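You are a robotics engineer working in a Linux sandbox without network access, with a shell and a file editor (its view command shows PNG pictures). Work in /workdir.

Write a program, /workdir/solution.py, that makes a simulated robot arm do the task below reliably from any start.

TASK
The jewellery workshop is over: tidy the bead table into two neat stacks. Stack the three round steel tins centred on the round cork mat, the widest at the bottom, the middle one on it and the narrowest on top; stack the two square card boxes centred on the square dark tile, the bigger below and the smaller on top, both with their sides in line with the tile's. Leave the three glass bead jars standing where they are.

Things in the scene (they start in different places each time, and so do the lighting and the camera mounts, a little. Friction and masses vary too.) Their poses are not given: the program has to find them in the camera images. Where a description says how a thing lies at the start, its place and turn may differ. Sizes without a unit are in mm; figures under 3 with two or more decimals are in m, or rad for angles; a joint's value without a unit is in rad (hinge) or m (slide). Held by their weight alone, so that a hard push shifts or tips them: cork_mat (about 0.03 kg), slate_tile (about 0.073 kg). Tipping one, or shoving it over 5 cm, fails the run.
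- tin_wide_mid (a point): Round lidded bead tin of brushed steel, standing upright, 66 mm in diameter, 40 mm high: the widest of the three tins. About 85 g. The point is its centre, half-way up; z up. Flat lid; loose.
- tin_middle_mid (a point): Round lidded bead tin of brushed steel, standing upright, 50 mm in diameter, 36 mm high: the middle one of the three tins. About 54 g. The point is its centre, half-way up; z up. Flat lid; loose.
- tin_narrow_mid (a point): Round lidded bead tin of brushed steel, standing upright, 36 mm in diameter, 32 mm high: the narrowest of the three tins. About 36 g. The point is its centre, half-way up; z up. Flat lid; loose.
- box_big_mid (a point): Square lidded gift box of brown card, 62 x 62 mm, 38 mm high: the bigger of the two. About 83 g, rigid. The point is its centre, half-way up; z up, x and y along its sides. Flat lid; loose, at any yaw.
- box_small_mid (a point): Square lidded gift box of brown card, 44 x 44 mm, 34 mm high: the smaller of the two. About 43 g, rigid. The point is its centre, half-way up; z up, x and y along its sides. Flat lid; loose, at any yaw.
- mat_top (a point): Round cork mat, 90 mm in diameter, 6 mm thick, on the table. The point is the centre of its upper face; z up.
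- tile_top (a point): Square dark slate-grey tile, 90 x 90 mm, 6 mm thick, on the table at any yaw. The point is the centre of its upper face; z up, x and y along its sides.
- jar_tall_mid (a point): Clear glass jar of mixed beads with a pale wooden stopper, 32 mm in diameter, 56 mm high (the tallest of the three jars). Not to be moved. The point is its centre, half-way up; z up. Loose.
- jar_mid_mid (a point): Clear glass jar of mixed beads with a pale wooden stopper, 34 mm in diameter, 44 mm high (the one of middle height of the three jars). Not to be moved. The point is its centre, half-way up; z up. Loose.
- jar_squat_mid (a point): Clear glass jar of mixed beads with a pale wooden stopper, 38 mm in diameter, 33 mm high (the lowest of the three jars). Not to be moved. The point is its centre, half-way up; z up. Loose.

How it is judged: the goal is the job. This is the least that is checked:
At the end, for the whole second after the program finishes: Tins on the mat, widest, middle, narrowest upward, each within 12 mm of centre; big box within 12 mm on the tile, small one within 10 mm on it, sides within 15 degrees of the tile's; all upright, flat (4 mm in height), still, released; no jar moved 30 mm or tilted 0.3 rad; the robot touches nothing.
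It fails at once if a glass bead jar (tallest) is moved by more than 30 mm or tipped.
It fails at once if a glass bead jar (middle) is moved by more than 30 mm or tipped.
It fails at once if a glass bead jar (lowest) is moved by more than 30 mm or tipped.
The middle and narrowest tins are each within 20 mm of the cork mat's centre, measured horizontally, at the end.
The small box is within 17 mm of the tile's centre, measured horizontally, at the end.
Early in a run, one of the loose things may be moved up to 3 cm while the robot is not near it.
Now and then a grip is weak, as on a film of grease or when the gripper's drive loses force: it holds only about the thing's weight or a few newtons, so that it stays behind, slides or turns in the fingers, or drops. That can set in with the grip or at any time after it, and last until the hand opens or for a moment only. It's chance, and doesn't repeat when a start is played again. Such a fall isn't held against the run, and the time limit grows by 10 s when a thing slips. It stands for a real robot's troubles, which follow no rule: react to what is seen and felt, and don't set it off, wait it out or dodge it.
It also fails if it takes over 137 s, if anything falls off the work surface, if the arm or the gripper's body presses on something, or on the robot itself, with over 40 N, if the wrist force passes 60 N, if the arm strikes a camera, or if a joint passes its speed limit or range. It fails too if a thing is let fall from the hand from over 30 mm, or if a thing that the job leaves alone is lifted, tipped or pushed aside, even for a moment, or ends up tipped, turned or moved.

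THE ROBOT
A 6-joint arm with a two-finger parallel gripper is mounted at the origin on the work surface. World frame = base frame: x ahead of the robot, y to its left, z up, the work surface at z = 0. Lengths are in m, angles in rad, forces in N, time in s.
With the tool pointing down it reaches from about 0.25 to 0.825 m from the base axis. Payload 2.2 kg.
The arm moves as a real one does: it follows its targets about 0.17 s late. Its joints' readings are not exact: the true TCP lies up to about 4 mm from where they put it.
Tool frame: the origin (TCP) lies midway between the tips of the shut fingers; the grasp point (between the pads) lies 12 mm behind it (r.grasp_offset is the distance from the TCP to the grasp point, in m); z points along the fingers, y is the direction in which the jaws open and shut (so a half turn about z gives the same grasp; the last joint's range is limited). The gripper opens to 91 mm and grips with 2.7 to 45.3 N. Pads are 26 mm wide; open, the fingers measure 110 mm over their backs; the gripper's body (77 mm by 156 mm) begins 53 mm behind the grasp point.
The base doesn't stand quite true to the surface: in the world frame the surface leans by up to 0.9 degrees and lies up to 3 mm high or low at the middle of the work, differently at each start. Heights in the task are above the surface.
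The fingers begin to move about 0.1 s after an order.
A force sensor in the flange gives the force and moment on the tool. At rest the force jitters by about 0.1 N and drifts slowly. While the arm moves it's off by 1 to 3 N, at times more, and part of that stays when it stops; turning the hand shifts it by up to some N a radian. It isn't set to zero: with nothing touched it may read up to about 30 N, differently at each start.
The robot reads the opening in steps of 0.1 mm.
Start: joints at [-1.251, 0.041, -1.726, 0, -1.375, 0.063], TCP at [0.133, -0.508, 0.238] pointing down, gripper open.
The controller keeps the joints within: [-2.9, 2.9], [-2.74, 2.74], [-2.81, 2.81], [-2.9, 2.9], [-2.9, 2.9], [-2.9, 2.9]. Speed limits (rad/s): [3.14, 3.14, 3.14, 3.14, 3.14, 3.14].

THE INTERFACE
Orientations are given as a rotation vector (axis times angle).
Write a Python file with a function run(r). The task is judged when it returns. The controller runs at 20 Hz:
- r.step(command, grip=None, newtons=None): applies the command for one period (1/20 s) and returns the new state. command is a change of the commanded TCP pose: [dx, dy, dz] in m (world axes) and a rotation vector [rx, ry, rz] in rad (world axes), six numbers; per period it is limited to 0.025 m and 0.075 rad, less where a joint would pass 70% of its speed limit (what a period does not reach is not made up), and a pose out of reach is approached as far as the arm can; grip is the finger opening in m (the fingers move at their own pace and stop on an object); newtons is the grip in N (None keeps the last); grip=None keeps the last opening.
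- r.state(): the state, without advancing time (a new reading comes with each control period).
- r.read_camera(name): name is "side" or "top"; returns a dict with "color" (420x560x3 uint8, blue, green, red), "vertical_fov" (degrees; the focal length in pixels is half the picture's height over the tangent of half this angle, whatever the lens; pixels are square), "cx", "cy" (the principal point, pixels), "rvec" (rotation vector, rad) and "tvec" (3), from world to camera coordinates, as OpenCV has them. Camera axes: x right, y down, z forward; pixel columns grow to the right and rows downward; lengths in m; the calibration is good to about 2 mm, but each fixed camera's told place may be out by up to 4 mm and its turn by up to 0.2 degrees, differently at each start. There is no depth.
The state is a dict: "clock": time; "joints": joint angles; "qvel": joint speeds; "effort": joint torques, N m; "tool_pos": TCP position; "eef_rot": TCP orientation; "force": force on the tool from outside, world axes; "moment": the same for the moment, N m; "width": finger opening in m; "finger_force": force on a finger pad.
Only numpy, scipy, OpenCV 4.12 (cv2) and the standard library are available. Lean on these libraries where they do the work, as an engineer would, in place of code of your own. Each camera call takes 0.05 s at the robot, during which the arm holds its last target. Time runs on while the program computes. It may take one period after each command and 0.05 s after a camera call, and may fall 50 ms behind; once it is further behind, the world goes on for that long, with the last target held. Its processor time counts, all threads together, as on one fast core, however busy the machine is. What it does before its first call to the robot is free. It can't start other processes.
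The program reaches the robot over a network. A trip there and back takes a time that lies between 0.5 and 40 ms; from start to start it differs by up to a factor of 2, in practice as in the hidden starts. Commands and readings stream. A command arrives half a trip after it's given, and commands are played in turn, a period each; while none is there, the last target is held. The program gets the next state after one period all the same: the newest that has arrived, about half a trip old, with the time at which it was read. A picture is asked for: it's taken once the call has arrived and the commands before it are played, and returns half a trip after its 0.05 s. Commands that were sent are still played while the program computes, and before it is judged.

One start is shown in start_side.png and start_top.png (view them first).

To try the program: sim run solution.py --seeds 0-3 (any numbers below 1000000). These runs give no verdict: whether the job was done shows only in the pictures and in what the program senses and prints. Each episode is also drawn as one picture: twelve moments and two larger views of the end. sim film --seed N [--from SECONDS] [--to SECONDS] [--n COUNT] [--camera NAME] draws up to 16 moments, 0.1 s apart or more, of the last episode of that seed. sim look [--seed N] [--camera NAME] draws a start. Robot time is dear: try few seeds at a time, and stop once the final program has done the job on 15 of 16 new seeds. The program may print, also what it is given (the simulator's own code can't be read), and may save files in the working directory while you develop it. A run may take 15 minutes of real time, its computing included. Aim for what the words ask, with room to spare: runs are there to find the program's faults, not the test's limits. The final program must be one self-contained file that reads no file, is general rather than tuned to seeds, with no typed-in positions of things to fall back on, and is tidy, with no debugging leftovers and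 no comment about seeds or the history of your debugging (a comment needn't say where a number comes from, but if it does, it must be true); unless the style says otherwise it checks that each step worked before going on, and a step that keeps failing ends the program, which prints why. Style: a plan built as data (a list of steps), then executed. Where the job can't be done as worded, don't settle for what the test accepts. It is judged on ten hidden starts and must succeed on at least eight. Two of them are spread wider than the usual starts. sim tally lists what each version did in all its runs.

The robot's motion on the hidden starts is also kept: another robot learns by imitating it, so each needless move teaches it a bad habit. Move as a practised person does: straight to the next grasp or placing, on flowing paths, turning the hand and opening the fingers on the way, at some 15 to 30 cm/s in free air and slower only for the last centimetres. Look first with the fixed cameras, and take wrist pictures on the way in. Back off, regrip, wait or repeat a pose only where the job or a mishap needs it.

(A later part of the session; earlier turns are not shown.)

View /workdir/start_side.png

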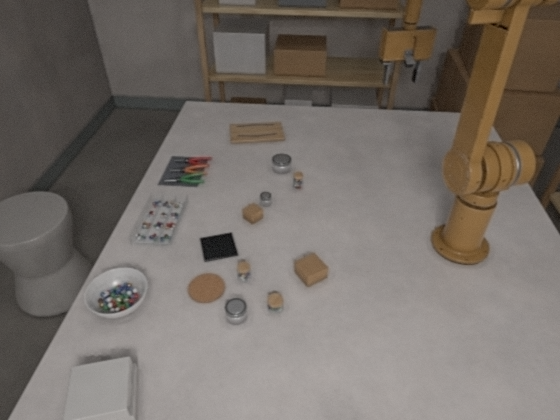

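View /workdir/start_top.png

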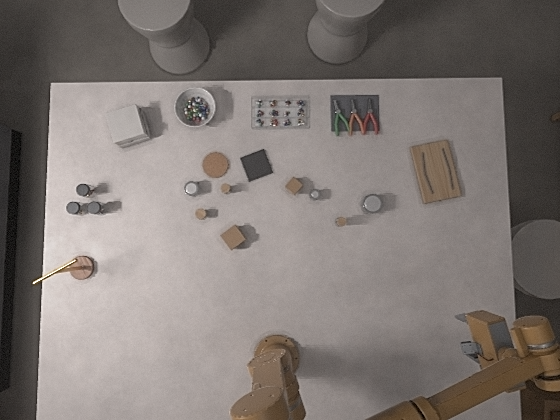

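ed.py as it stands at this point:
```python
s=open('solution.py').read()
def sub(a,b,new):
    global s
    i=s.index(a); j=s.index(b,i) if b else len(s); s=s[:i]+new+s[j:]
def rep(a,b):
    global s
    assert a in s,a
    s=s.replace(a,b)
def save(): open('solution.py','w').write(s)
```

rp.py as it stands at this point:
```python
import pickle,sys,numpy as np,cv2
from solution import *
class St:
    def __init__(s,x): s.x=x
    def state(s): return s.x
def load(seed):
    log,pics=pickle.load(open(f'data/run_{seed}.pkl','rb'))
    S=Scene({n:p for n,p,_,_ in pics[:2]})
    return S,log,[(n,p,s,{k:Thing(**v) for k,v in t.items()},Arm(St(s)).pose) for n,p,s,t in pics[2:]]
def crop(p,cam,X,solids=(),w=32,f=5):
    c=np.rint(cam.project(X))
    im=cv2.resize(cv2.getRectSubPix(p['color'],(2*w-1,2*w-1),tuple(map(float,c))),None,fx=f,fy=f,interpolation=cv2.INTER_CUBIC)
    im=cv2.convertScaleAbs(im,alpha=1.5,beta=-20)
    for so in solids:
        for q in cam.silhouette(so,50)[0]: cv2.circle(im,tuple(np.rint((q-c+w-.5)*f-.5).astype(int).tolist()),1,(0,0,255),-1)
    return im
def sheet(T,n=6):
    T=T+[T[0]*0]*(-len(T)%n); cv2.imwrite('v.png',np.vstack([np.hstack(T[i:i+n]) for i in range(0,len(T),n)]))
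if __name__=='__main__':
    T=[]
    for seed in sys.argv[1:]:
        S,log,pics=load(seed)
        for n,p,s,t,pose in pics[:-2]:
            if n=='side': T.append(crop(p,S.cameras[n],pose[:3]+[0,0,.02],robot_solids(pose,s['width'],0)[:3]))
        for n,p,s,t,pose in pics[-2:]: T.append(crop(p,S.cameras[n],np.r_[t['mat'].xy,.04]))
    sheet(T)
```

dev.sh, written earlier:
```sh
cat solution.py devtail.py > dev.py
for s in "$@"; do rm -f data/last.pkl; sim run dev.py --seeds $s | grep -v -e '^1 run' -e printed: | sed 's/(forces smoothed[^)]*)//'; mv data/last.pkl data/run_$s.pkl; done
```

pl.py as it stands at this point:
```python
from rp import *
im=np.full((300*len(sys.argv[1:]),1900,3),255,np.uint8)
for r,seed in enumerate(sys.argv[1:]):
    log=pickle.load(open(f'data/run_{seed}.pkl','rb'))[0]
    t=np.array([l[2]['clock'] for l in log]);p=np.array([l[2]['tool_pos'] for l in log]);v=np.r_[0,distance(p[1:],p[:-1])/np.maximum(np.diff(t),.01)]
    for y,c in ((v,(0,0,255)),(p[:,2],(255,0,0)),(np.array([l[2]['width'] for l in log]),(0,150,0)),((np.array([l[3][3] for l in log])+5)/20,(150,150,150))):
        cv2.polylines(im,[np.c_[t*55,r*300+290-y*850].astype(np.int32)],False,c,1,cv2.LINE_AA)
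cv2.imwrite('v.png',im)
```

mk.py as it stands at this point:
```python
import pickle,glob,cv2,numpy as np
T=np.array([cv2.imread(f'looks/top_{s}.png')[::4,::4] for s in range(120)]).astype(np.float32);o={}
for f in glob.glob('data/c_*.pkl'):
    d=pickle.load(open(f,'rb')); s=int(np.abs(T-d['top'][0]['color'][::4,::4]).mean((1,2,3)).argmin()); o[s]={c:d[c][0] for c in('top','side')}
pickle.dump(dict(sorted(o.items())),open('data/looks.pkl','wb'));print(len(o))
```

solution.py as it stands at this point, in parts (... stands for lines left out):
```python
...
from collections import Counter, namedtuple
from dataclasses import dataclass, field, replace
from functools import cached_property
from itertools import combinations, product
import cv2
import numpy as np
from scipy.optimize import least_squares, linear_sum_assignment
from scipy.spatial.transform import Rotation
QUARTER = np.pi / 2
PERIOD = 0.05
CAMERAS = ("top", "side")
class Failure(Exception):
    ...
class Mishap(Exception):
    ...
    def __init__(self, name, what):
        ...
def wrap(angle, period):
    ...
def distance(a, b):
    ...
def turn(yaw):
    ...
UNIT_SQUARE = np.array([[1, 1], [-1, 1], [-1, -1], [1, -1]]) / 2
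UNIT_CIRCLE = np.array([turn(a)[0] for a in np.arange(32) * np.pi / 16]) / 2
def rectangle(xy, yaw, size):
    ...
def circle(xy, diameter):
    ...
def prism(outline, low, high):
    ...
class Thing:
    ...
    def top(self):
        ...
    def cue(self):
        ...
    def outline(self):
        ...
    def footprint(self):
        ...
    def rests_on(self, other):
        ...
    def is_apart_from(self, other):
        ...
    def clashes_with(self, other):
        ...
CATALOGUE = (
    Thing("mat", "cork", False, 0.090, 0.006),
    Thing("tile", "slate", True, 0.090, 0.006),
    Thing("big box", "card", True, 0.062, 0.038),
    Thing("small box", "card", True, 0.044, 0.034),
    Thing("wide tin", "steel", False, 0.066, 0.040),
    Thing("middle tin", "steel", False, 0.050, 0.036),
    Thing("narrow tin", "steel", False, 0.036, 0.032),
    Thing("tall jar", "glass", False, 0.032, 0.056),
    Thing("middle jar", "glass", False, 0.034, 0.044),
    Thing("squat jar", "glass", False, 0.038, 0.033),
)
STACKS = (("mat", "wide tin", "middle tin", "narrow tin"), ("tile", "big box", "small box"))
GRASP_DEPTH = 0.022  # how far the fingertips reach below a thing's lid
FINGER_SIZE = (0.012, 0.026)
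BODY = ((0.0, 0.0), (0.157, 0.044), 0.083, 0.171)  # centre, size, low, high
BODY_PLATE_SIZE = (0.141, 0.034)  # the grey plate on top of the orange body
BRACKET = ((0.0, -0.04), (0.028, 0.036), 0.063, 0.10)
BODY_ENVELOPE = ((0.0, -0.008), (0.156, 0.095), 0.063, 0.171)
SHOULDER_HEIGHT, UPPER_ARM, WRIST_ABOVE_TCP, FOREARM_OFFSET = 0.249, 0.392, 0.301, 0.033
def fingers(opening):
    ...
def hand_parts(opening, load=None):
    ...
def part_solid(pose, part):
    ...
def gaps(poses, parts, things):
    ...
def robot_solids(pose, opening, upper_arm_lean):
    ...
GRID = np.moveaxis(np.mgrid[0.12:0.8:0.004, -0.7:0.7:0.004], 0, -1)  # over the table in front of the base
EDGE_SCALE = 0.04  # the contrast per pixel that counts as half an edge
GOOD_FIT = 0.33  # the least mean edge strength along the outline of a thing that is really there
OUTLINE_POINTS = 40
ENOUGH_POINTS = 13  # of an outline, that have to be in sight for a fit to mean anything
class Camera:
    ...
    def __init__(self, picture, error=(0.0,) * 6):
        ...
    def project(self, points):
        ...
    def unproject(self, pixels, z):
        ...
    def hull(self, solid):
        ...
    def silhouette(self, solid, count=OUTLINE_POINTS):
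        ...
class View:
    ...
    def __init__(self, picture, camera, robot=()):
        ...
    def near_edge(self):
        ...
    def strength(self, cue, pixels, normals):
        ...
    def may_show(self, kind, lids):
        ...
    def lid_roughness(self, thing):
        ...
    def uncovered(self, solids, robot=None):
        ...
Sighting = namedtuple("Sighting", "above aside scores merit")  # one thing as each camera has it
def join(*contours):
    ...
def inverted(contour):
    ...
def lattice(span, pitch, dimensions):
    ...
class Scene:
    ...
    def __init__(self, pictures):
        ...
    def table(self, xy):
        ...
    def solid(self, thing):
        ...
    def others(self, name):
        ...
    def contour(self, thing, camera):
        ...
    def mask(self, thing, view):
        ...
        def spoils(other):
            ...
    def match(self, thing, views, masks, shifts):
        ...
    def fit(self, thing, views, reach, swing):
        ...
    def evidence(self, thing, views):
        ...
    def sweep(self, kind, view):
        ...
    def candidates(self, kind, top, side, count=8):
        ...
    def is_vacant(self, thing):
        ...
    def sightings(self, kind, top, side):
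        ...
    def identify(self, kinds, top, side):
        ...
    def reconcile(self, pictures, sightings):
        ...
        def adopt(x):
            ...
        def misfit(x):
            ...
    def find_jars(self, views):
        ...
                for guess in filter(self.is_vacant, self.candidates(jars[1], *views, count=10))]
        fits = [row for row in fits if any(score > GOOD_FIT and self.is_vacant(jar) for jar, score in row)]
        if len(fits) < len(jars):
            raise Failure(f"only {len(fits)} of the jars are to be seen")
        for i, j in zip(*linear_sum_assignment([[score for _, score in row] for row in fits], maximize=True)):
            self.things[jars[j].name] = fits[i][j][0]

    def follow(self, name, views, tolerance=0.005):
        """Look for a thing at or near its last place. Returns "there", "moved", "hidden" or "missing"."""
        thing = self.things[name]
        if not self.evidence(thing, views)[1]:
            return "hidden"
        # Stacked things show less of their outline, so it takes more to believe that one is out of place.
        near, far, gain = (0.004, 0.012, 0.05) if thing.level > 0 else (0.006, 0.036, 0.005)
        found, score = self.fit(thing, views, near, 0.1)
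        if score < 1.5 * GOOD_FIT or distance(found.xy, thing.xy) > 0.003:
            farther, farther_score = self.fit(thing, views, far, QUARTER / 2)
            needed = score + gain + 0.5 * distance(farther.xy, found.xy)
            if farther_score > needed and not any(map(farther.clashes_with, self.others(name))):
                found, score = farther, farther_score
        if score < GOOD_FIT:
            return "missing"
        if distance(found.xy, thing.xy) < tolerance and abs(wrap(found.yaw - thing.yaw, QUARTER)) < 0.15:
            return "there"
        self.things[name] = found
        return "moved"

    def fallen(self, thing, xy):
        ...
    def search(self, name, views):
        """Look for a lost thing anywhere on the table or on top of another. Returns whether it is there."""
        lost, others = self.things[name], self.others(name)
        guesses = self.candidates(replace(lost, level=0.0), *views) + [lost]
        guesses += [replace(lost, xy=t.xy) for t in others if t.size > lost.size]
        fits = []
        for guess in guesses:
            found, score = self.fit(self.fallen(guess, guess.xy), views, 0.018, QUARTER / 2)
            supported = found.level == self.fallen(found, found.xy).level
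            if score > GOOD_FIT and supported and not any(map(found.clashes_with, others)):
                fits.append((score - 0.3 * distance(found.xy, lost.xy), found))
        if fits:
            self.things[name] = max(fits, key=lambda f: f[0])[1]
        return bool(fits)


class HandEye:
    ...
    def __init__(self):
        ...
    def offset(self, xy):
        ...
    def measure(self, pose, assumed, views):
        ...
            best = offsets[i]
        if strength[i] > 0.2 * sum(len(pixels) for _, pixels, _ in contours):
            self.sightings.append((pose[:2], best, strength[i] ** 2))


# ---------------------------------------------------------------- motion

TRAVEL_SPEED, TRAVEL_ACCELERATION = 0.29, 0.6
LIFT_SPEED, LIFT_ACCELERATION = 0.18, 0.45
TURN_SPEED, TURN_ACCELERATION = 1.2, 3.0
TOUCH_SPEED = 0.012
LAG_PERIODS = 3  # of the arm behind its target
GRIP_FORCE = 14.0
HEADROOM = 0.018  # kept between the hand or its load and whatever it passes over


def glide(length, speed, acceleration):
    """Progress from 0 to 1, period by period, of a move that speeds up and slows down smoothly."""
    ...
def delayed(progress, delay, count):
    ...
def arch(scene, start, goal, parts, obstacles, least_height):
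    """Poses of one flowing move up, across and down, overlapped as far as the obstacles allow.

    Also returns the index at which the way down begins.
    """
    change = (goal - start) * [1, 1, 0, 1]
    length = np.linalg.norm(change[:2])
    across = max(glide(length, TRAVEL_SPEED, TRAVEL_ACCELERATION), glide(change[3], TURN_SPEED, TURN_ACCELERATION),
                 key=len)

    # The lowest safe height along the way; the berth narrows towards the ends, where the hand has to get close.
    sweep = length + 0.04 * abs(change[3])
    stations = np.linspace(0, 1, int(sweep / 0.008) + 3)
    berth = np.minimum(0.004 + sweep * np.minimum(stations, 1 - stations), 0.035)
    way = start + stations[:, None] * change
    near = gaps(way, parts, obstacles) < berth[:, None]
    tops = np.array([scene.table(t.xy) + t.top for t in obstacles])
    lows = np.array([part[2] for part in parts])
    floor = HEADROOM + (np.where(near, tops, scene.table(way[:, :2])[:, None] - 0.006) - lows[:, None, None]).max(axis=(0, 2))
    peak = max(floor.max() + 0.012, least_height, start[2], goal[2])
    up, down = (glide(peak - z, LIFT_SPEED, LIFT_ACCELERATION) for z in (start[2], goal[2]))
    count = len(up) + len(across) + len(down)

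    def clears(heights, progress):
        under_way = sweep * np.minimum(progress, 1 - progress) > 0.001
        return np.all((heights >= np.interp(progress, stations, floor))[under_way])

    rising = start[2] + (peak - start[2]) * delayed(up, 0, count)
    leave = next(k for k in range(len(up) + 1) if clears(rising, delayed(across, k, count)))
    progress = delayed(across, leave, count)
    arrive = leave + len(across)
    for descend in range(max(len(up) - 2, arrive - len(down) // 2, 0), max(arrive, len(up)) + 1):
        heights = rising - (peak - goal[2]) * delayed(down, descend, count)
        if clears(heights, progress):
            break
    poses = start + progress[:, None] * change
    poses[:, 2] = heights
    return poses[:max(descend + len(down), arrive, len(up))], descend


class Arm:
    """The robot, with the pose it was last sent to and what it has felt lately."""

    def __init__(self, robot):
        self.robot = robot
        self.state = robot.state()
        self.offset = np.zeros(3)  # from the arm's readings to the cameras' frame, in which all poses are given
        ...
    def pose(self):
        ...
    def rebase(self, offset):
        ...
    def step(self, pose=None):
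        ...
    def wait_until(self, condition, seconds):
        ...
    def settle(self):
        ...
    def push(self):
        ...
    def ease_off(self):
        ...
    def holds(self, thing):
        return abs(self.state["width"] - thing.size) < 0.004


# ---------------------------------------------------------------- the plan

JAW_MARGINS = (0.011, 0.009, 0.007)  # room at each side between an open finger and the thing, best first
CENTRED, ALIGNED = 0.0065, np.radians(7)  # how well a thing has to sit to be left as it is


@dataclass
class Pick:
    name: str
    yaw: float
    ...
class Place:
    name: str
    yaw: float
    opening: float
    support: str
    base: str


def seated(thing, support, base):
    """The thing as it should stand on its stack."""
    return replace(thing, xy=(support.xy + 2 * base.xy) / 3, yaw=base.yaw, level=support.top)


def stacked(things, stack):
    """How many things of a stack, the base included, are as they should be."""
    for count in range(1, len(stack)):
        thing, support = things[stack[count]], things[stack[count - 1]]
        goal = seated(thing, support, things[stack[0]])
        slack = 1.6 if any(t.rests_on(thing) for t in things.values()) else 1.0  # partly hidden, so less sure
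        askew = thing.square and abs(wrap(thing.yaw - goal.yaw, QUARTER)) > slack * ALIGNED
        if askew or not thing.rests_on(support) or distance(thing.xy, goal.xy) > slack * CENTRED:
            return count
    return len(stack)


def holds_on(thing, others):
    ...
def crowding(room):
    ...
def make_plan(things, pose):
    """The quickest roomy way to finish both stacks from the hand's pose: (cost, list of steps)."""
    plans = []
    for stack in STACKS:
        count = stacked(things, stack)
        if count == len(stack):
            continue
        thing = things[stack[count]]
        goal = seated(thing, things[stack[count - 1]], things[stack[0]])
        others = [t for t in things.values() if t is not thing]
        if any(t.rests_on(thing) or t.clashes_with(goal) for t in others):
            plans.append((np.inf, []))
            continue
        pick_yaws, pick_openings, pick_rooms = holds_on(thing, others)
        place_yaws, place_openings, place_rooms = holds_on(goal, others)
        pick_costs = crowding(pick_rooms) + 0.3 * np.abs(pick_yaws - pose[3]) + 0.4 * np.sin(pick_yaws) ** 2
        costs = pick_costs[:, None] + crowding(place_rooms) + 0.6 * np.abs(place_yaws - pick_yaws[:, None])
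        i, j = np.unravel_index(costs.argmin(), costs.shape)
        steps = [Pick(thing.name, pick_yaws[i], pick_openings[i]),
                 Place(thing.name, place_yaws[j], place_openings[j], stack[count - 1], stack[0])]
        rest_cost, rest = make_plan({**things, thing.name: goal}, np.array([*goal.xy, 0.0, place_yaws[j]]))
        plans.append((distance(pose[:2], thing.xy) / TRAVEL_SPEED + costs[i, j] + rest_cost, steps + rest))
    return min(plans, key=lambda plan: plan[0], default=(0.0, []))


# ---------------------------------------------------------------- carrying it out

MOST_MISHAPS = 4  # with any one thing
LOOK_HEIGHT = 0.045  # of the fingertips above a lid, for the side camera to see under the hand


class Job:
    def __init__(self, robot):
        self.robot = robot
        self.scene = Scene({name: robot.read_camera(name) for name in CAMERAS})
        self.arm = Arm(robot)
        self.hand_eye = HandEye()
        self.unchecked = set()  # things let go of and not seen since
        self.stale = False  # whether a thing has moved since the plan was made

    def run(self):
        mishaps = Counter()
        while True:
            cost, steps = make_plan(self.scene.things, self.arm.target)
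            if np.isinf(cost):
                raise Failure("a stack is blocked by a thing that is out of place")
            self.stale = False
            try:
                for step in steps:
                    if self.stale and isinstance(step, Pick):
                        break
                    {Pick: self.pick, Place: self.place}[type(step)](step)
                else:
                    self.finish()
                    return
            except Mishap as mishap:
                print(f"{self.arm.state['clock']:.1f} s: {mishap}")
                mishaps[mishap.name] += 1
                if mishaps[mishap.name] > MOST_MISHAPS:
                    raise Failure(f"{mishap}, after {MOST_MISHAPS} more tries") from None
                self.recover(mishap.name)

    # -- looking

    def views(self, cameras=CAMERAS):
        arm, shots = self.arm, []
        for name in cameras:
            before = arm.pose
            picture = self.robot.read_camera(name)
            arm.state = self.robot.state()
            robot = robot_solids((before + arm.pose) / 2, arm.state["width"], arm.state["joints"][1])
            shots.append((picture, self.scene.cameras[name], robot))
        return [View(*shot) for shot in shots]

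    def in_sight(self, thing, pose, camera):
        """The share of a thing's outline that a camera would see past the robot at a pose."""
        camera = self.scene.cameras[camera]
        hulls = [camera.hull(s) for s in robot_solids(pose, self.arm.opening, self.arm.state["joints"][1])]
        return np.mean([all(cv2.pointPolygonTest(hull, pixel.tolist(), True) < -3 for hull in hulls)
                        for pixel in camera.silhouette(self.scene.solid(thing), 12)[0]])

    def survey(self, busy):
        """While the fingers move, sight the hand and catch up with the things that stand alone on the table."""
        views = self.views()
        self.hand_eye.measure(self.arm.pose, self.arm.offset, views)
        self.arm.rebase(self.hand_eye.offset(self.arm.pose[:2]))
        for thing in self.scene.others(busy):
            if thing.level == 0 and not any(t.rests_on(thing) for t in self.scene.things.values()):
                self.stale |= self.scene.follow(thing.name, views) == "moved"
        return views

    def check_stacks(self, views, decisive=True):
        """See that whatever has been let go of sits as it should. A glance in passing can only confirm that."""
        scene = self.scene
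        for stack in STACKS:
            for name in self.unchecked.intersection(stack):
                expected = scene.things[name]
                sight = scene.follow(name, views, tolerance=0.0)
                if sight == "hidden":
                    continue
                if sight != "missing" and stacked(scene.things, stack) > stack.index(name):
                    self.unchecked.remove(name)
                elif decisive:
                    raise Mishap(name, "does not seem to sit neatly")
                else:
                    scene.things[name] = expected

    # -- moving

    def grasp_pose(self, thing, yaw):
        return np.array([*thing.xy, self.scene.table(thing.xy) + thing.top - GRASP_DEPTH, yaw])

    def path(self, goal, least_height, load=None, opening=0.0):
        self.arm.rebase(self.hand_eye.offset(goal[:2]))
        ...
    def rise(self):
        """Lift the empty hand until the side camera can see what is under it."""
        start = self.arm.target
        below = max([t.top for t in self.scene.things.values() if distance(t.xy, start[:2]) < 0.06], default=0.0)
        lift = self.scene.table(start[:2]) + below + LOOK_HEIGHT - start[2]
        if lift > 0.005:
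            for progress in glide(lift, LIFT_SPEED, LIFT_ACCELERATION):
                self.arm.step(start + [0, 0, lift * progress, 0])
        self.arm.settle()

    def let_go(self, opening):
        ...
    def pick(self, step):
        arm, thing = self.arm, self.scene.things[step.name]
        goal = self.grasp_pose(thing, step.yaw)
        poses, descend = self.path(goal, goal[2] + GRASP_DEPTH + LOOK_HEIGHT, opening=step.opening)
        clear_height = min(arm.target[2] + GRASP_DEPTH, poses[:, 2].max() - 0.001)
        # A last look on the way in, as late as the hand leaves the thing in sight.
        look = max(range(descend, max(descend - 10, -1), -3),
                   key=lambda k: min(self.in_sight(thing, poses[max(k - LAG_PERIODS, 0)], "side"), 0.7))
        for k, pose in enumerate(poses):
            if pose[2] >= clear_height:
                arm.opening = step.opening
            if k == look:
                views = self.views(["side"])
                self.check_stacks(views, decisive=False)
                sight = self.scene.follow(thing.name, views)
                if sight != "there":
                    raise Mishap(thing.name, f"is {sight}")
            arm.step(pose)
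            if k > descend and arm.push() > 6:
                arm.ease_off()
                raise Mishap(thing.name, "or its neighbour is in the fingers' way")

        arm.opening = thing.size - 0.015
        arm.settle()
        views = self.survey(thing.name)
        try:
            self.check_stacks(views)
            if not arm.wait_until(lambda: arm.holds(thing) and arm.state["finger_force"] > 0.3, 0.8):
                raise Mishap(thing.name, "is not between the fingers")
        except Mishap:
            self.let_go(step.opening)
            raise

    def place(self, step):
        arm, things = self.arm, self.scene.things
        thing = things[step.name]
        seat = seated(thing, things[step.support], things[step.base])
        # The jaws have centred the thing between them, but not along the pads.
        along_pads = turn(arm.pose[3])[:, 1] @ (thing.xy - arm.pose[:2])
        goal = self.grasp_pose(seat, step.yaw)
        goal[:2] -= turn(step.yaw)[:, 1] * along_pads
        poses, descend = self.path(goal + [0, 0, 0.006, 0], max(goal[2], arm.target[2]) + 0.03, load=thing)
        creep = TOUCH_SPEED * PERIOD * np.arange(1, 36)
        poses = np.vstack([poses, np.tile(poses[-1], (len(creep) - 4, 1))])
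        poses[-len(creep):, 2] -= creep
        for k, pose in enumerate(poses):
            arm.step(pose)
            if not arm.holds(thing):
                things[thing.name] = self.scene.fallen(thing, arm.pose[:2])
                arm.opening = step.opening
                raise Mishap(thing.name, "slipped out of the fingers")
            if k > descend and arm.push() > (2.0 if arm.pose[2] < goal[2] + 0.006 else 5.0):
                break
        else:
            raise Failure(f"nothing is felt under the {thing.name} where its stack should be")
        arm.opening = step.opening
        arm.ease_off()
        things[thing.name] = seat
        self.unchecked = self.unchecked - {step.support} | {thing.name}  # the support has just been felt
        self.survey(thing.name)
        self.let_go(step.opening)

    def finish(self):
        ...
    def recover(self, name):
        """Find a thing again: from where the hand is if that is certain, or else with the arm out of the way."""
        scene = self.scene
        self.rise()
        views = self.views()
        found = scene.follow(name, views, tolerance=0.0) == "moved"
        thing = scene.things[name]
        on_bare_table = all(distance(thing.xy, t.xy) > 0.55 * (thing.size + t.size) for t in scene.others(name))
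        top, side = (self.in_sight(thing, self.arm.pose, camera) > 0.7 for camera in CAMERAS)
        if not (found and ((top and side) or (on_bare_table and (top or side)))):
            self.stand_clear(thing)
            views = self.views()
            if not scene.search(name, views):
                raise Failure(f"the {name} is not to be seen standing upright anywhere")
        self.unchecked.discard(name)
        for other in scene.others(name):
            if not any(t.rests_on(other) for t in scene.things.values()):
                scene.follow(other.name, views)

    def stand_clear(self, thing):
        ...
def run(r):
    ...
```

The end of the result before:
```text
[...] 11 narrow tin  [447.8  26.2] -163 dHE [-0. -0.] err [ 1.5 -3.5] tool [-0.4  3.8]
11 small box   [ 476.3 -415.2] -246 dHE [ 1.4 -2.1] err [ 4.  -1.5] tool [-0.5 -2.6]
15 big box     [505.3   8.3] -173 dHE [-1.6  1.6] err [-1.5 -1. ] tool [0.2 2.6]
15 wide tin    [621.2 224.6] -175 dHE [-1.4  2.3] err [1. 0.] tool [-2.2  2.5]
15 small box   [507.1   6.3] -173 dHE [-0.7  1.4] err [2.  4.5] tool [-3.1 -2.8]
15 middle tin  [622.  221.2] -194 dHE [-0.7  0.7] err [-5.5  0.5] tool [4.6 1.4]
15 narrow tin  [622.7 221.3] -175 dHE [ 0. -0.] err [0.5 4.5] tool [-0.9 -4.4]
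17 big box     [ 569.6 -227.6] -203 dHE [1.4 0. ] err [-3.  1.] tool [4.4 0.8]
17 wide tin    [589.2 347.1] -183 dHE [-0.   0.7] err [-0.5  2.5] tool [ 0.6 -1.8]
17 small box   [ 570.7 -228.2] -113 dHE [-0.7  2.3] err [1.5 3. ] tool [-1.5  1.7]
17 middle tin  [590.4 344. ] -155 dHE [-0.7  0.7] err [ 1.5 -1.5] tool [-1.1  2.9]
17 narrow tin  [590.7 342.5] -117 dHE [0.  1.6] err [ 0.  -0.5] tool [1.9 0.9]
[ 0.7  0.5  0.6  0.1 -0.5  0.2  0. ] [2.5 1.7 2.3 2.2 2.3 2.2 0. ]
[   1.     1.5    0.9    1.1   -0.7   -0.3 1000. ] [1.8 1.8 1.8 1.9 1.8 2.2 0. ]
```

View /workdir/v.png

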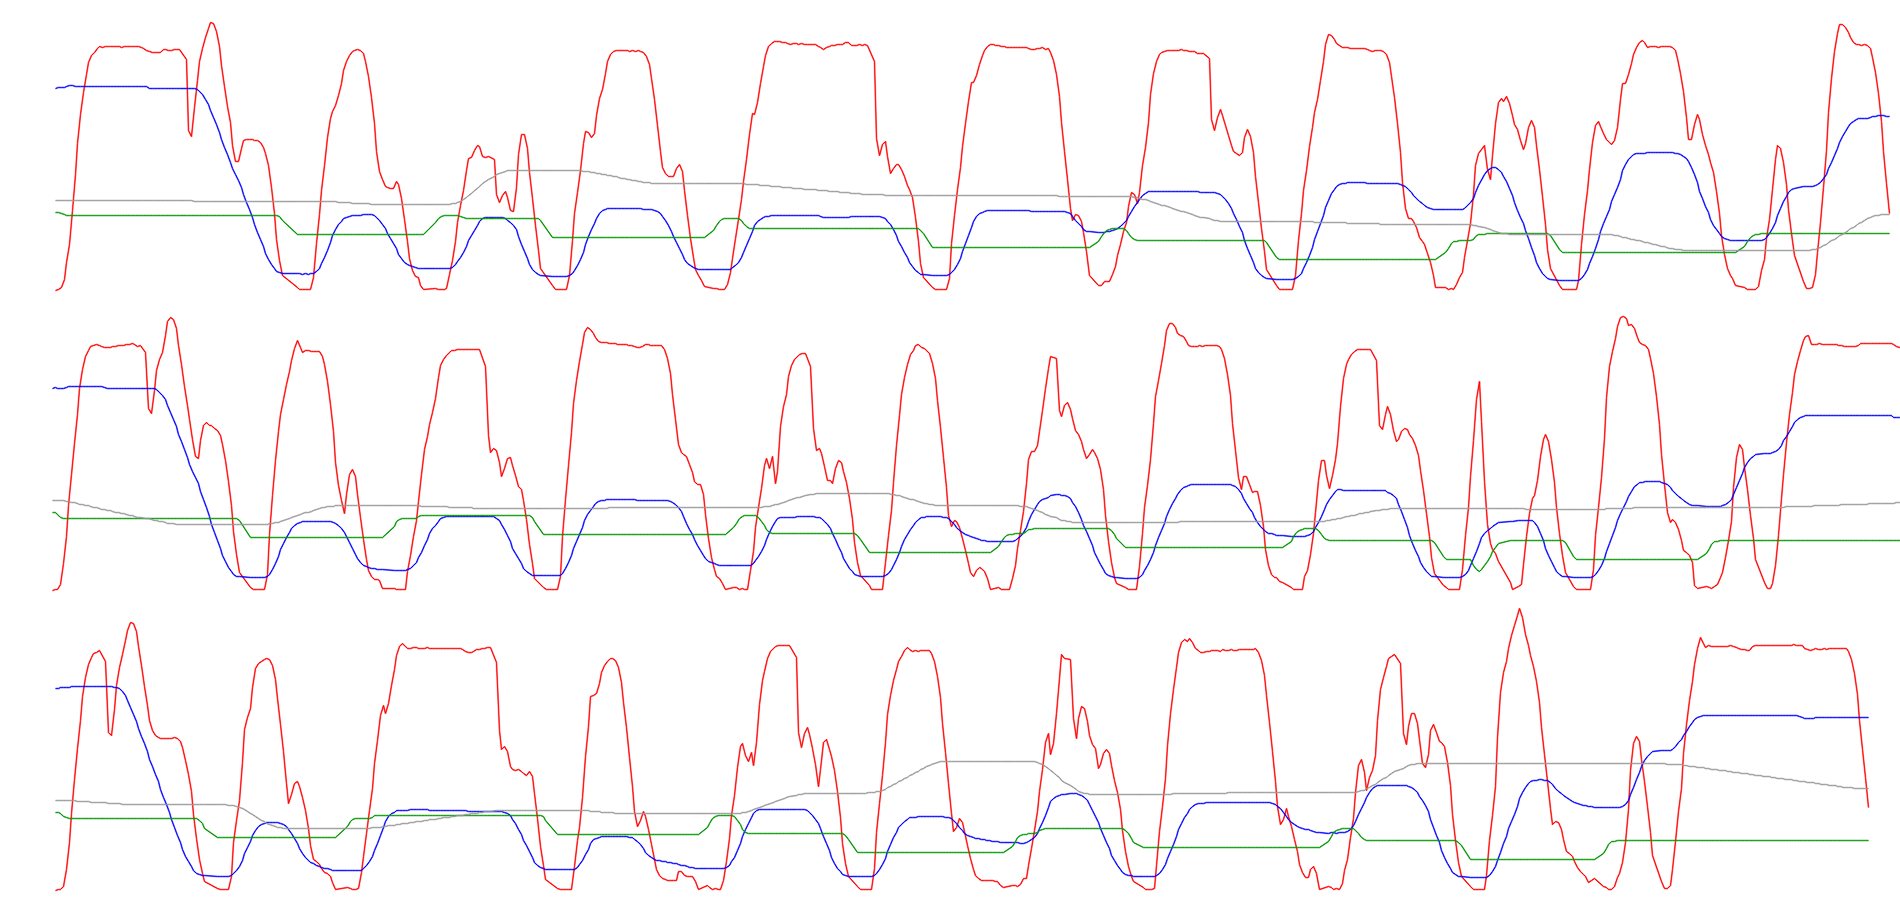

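```bash
cd /workdir; python3 - <<'E'
from ed import *
sub("    floor = HEADROOM + (np.where","class Arm:",'''    ground = np.where(near, tops, scene.table(way[:, :2])[:, None])
    floor = HEADROOM + (ground - lows[:, None, None]).max(axis=(0, 2))
    cruise = max(floor.max() + 0.012, least_height, goal[2])
    up, down = (glide(cruise - z, LIFT_SPEED, LIFT_ACCELERATION) for z in (start[2], goal[2]))
    if start[2] > cruise:
        up = max(up, across, key=len)
    count = len(up) + len(across) + len(down)

    def clears(heights, progress):
        under_way = sweep * np.minimum(progress, 1 - progress) > 0.001
        return np.all((heights >= np.interp(progress, stations, floor))[under_way])

    rising = start[2] + (cruise - start[2]) * delayed(up, 0, count)
    leave = next(k for k in range(len(up) + 1) if clears(rising, delayed(across, k, count)))
    progress = delayed(across, leave, count)
    arrive = leave + len(across)
    earliest = max(np.argmax(rising > cruise - 0.002), max(arrive, len(up)) - len(down) // 2)
    for descend in range(earliest, max(arrive, len(up)) + 1):
        heights = rising - (cruise - goal[2]) * delayed(down, descend, count)
        if clears(heights, progress):
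            break
    poses = start + progress[:, None] * change
    poses[:, 2] = heights
    return poses[:descend + len(down)], descend


''')
rep("TRAVEL_SPEED, TRAVEL_ACCELERATION = 0.29","TRAVEL_SPEED, TRAVEL_ACCELERATION = 0.28")
rep("ALIGNED = 0.0065","ALIGNED = 0.007")
rep("fits.append((score - 0.3 * distance(found.xy, lost.xy), found))","fits.append((score - 0.3 * distance(found.xy, lost.xy) - 0.7 * views[1].lid_roughness(found), found))")
rep('''    def survey(self''','''    def moment_to_look(self, thing, poses, descend):
        """The index of the last pose before the way down at which the hand leaves a thing in sight."""
        return max(range(descend, max(descend - 10, -1), -3),
                   key=lambda k: min(self.in_sight(thing, poses[max(k - LAG_PERIODS, 0)], "side"), 0.6))

    def catch_up(self, things, views, tolerance):
        """Follow those of the things that stand alone on the table; returns the names of any that have moved."""
        moved = [t.name for t in things if t.level == 0 and not is_covered(t, self.scene.things)
                 and self.scene.follow(t.name, views, tolerance) == "moved"]
        self.stale |= bool(moved)
        return moved

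    def neighbours(self, name, xy):
        return [t for t in self.scene.others(name) if distance(t.xy, xy) < 0.13]

    def survey(self''')
sub("        for thing in self.scene.others(busy):","        return views\n\n    def check","        self.catch_up(self.scene.others(busy), views, NOTICED)\n")
rep("def seated(",'''def is_covered(thing, things):
    return any(other.rests_on(thing) for other in things.values())


def seated(''')
rep("any(t.rests_on(thing) for t in things.values())","is_covered(thing, things)")
rep('''            if not any(t.rests_on(other) for t in scene.things.values()):
                scene.follow(other.name, views)''','''            if not is_covered(other, scene.things):
                scene.follow(other.name, views, NOTICED)''')
rep("views, tolerance=0.005):","views, tolerance):")
rep("LOOK_HEIGHT = ","NOTICED, NOTICED_IN_PASSING = 0.005, 0.007  # the least shifts believed from both cameras, and from one on the move\nLOOK_HEIGHT = ")
sub("        # A last look on the way in","        for k, pose in enumerate(poses):\n            if pose[2] >=","        look = self.moment_to_look(thing, poses, descend)\n")
sub('''                views = self.views(["side"])''','''            arm.step(pose)
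            if k > descend and arm.push() > 6''',"                self.check_approach(thing)\n")
rep("    # -- moving\n",'''    def check_approach(self, thing):
        """A last look on the way in to a grasp."""
        views = self.views(["side"])
        self.check_stacks(views, decisive=False)
        sight = self.scene.follow(thing.name, views, NOTICED_IN_PASSING)
        if sight != "there":
            raise Mishap(thing.name, f"is {sight}")
        moved = self.catch_up(self.neighbours(thing.name, thing.xy), views, NOTICED_IN_PASSING)
        if moved:
            raise Mishap(moved[0], "is moved")

    # -- moving
''')
sub("    def place(self","        arm.opening = step.opening\n        arm.ease_off()",'''    def carry(self, step, along_pads):
        """Bring the held thing down on its stack. Returns False, from above it, if things there have moved."""
        arm, things = self.arm, self.scene.things
        thing, support = things[step.name], things[step.support]
        seat = seated(thing, support, things[step.base])
        if self.stale:
            yaws, openings, rooms = holds_on(seat, self.scene.others(thing.name))
            best = np.argmin(crowding(rooms) + TURN_COST * np.abs(yaws - arm.target[3]))
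            step.yaw, step.opening = yaws[best], openings[best]
        goal = self.grasp_pose(seat, step.yaw)
        goal[:2] -= turn(step.yaw)[:, 1] * along_pads
        poses, descend = self.path(goal + [0, 0, TOUCH_ZONE, 0], max(goal[2], self.grasp_pose(thing, 0)[2]) + 0.03, thing)
        creep = np.arange(0, 3 * TOUCH_ZONE, TOUCH_SPEED * PERIOD)
        poses = np.vstack([poses, np.tile(poses[-1], (len(creep) - 5, 1))])
        poses[-len(creep):, 2] -= creep
        look = self.moment_to_look(support, poses, descend) if support.level == 0 else None
        for k, pose in enumerate(poses):
            if k == look and self.catch_up(self.neighbours(thing.name, seat.xy), self.views(["side"]), NOTICED_IN_PASSING):
                return False
            arm.step(pose)
            if not arm.holds(thing):
                things[thing.name] = self.scene.fallen(thing, arm.pose[:2])
                arm.opening = step.opening
                raise Mishap(thing.name, "slipped out of the fingers")
            if k > descend and arm.push() > (TOUCH_FORCE if arm.pose[2] < goal[2] + TOUCH_ZONE else BUMP_FORCE):
                return True
        # In a weak grip the thing slides up the pads instead of pushing back; the cameras will tell.
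        print(f"{arm.state['clock']:.1f} s: the {thing.name} was not felt to land")
        return True

    def place(self, step):
        arm, things = self.arm, self.scene.things
        thing = things[step.name]
        along_pads = turn(arm.pose[3])[:, 1] @ (thing.xy - arm.pose[:2])  # the jaws centre it only across them
        if not any(self.carry(step, along_pads) for _ in range(MOST_MISHAPS)):
            raise Failure(f"the things round the {step.base} keep moving")
''')
rep("        things[thing.name] = seat\n","        things[thing.name] = seated(thing, things[step.support], things[step.base])\n")
rep("arm.push() > 6:","arm.push() > BUMP_FORCE:")
rep("TOUCH_SPEED = 0.012\n","TOUCH_SPEED, TOUCH_ZONE = 0.012, 0.006  # the slow end of a set-down\nTOUCH_FORCE, BUMP_FORCE = 2.0, 5.5  # felt as contact in the touch zone, and above it\n")
rep("0.3 * np.abs(pick_yaws - pose[3])","TURN_COST / 2 * np.abs(pick_yaws - pose[3])")
rep("0.6 * np.abs(place_yaws","TURN_COST * np.abs(place_yaws")
rep("CENTRED, ALIGNED =","TURN_COST = 0.6  # seconds' worth per radian of turning with a load\nCENTRED, ALIGNED =")
rep("below + LOOK_HEIGHT - start[2]","below + 1.3 * LOOK_HEIGHT - start[2]")
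rep("if lift > 0.005:","if lift > 0.4 * LOOK_HEIGHT:")
save()
E
cat > t6.py <<'E'
from rp import *
M=[]
for seed in (0,1,2,3,4,5,9,11,15,17):
    log=pickle.load(open(f'data/run_{seed}.pkl','rb'))[0]; f=np.array([l[2]['force'][2] for l in log]); dz=np.array([l[0][2] for l in log])
    p=np.array([f[i]-np.median(f[max(0,i-11):i+1]) for i in range(len(f))]); slow=np.isclose(dz,-.0006)
    print(seed,p[dz<-.00061].max().round(1),[p[i].round(1).item() for i in range(len(f)-1) if slow[i] and not slow[i+1]],p[:-1][slow[:-1]&slow[1:]].max().round(1), 'min z',round(min(l[2]['tool_pos'][2] for l in log),4))
L=pickle.load(open('data/looks.pkl','rb')); rng=np.random.default_rng(0);G=[]
for s in L:
    S=Scene(L[s]); V=[View(L[s][c],S.cameras[c]) for c in CAMERAS]
    n,lab,st,_=cv2.connectedComponentsWithStats((V[0].tint>.15).astype(np.uint8)); u=np.rint(V[0].camera.project(np.array([.58,-.55,0]))).astype(int)
    B=V[0].camera.unproject(np.argwhere(lab==lab[u[1],u[0]])[:,::-1],.01) if lab[u[1],u[0]] else np.zeros((1,2))
    for k in CATALOGUE[2:7]:
        t=S.things[k.name]; G.append((distance(B[:,None],t.footprint()).min(),t.footprint()[:,0].max()))
        if s%2: continue
        S.things[k.name]=S.fallen(replace(t,yaw=rng.uniform(0,2)),t.xy+rng.normal(0,.04,2)); ok=S.search(k.name,V); e=distance(S.things[k.name].xy,t.xy)
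        if not ok or e>.004: print(s,k.name,ok,e)
        S.things[k.name]=t
    c,steps=make_plan(S.things,np.array([.13,-.5,.2,-2.88])); T=dict(S.things); r=[]
    for st in steps:
        if isinstance(st,Place): T[st.name]=seated(T[st.name],T[st.support],T[st.base])
        y,o,ro=holds_on(T[st.name],[t for t in T.values() if t.name!=st.name]); r.append(ro[np.argmin(abs(y-st.yaw))])
    M.append(round(min(r)*1e3))
G=np.array(G);print(np.sort(G[:,0])[:5],np.sort(G[:,1])[-5:],M)
E
python3 t6.py; bash dev.sh 20 28 30 34
```

```text
0 1.2 [7.3, 7.1, 11.9, 6.6, 5.0] 0.9 min z 0.0102
1 1.2 [7.2, 5.2, 4.7, 3.2, 11.2] 1.6 min z 0.012
2 1.1 [2.1, 7.7, 5.4, 7.6, 6.7] 0.9 min z 0.0083
3 1.1 [14.8, 7.6, 6.0, 3.9, 7.0] 1.7 min z 0.0121
4 1.6 [7.8, 5.6, 11.3, 4.7, 5.9] 0.6 min z 0.0113
5 1.2 [4.2, 10.3, 4.3, 4.4, 8.0] 0.7 min z 0.0096
9 1.5 [16.7, 5.4, 2.2, 5.0, 7.9] 1.3 min z 0.0092
11 1.1 [7.7, 7.5, 5.9, 11.0, 8.9] 0.4 min z 0.0117
15 1.6 [6.5, 6.5, 5.7, 2.1, 8.3] 0.6 min z 0.0139
17 1.2 [7.6, 6.1, 5.0, 4.8, 2.3] 2.0 min z 0.0147
[0.05145762 0.06441835 0.08028452 0.08919575 0.10682853] [0.71365961 0.73076811 0.73217918 0.73223613 0.7364895 ] [29, 37, 22, 32, 25, 29, 29, 37, 43, 42, 38, 41, 23, 28, 26, 35, 19, 20, 38, 24, 30, 34, 32, 30, 29, 30, 27, 27, 28, 33, 28, 56, 25, 26, 35, 28]
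seed 20: stopped at 2.81 s: the program stopped with an error, or used up its computing time (2.81 s, 0.8 s of it while the program computed)
  peaks : {'wrist_N': 0.73, 'joint_speed': 0.17}
    Traceback (most recent call last):
      File "/workdir/dev.py", line 1054, in run
        try: J.run(); print('done',r.state()['clock'])
             ~~~~~^^
      File "/workdir/dev.py", line 802, in run
        {Pick: self.pick, Place: self.place}[type(step)](step)
        ~~~~~~~~~~~~~~~~~~~~~~~~~~~~~~~~~~~~~~~~~~~~~~~~^^^^^^
      File "/workdir/dev.py", line 919, in pick
        self.check_approach(thing)
        ~~~~~~~~~~~~~~~~~~~^^^^^^^
      File "/workdir/dev.py", line 875, in check_approach
        sight = self.scene.follow(thing.name, views, NOTICED_IN_PASSING)
    TypeError: run.<locals>.fol() takes 3 positional arguments but 4 were given
seed 20 drawn, picture: /workdir/pics/film_52_20.png
seed 28: stopped at 2.86 s: the program stopped with an error, or used up its computing time (2.86 s, 0.82 s of it while the program computed)
  peaks : {'wrist_N': 0.72, 'joint_speed': 0.2}
    Traceback (most recent call last):
      File "/workdir/dev.py", line 1054, in run
        try: J.run(); print('done',r.state()['clock'])
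             ~~~~~^^
      File "/workdir/dev.py", line 802, in run
        {Pick: self.pick, Place: self.place}[type(step)](step)
        ~~~~~~~~~~~~~~~~~~~~~~~~~~~~~~~~~~~~~~~~~~~~~~~~^^^^^^
      File "/workdir/dev.py", line 919, in pick
        self.check_approach(thing)
        ~~~~~~~~~~~~~~~~~~~^^^^^^^
      File "/workdir/dev.py", line 875, in check_approach
        sight = self.scene.follow(thing.name, views, NOTICED_IN_PASSING)
    TypeError: run.<locals>.fol() takes 3 positional arguments but 4 were given
seed 28 drawn, picture: /workdir/pics/film_53_28.png
seed 30: stopped at 4.64 s: the program stopped with an error, or used up its computing time (4.64 s, 0.92 s of it while the program computed)
  peaks : {'wrist_N': 0.66, 'joint_speed': 0.26}
    Traceback (most recent call last):
      File "/workdir/dev.py", line 1054, in run
        try: J.run(); print('done',r.state()['clock'])
             ~~~~~^^
      File "/workdir/dev.py", line 802, in run
        {Pick: self.pick, Place: self.place}[type(step)](step)
        ~~~~~~~~~~~~~~~~~~~~~~~~~~~~~~~~~~~~~~~~~~~~~~~~^^^^^^
      File "/workdir/dev.py", line 919, in pick
        self.check_approach(thing)
        ~~~~~~~~~~~~~~~~~~~^^^^^^^
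      File "/workdir/dev.py", line 875, in check_approach
        sight = self.scene.follow(thing.name, views, NOTICED_IN_PASSING)
    TypeError: run.<locals>.fol() takes 3 positional arguments but 4 were given
seed 30 drawn, picture: /workdir/pics/film_54_30.png
seed 34: stopped at 3.37 s: the program stopped with an error, or used up its computing time (3.37 s, 0.79 s of it while the program computed)
  peaks : {'wrist_N': 0.68, 'joint_speed': 0.21}
    Traceback (most recent call last):
      File "/workdir/dev.py", line 1054, in run
        try: J.run(); print('done',r.state()['clock'])
             ~~~~~^^
      File "/workdir/dev.py", line 802, in run
        {Pick: self.pick, Place: self.place}[type(step)](step)
        ~~~~~~~~~~~~~~~~~~~~~~~~~~~~~~~~~~~~~~~~~~~~~~~~^^^^^^
      File "/workdir/dev.py", line 919, in pick
        self.check_approach(thing)
        ~~~~~~~~~~~~~~~~~~~^^^^^^^
      File "/workdir/dev.py", line 875, in check_approach
        sight = self.scene.follow(thing.name, views, NOTICED_IN_PASSING)
    TypeError: run.<locals>.fol() takes 3 positional arguments but 4 were given
seed 34 drawn, picture: /workdir/pics/film_55_34.png
mv: cannot stat 'data/last.pkl': No such file or directory
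mv: cannot stat 'data/last.pkl': No such file or directory
mv: cannot stat 'data/last.pkl': No such file or directory
mv: cannot stat 'data/last.pkl': No such file or directory
```

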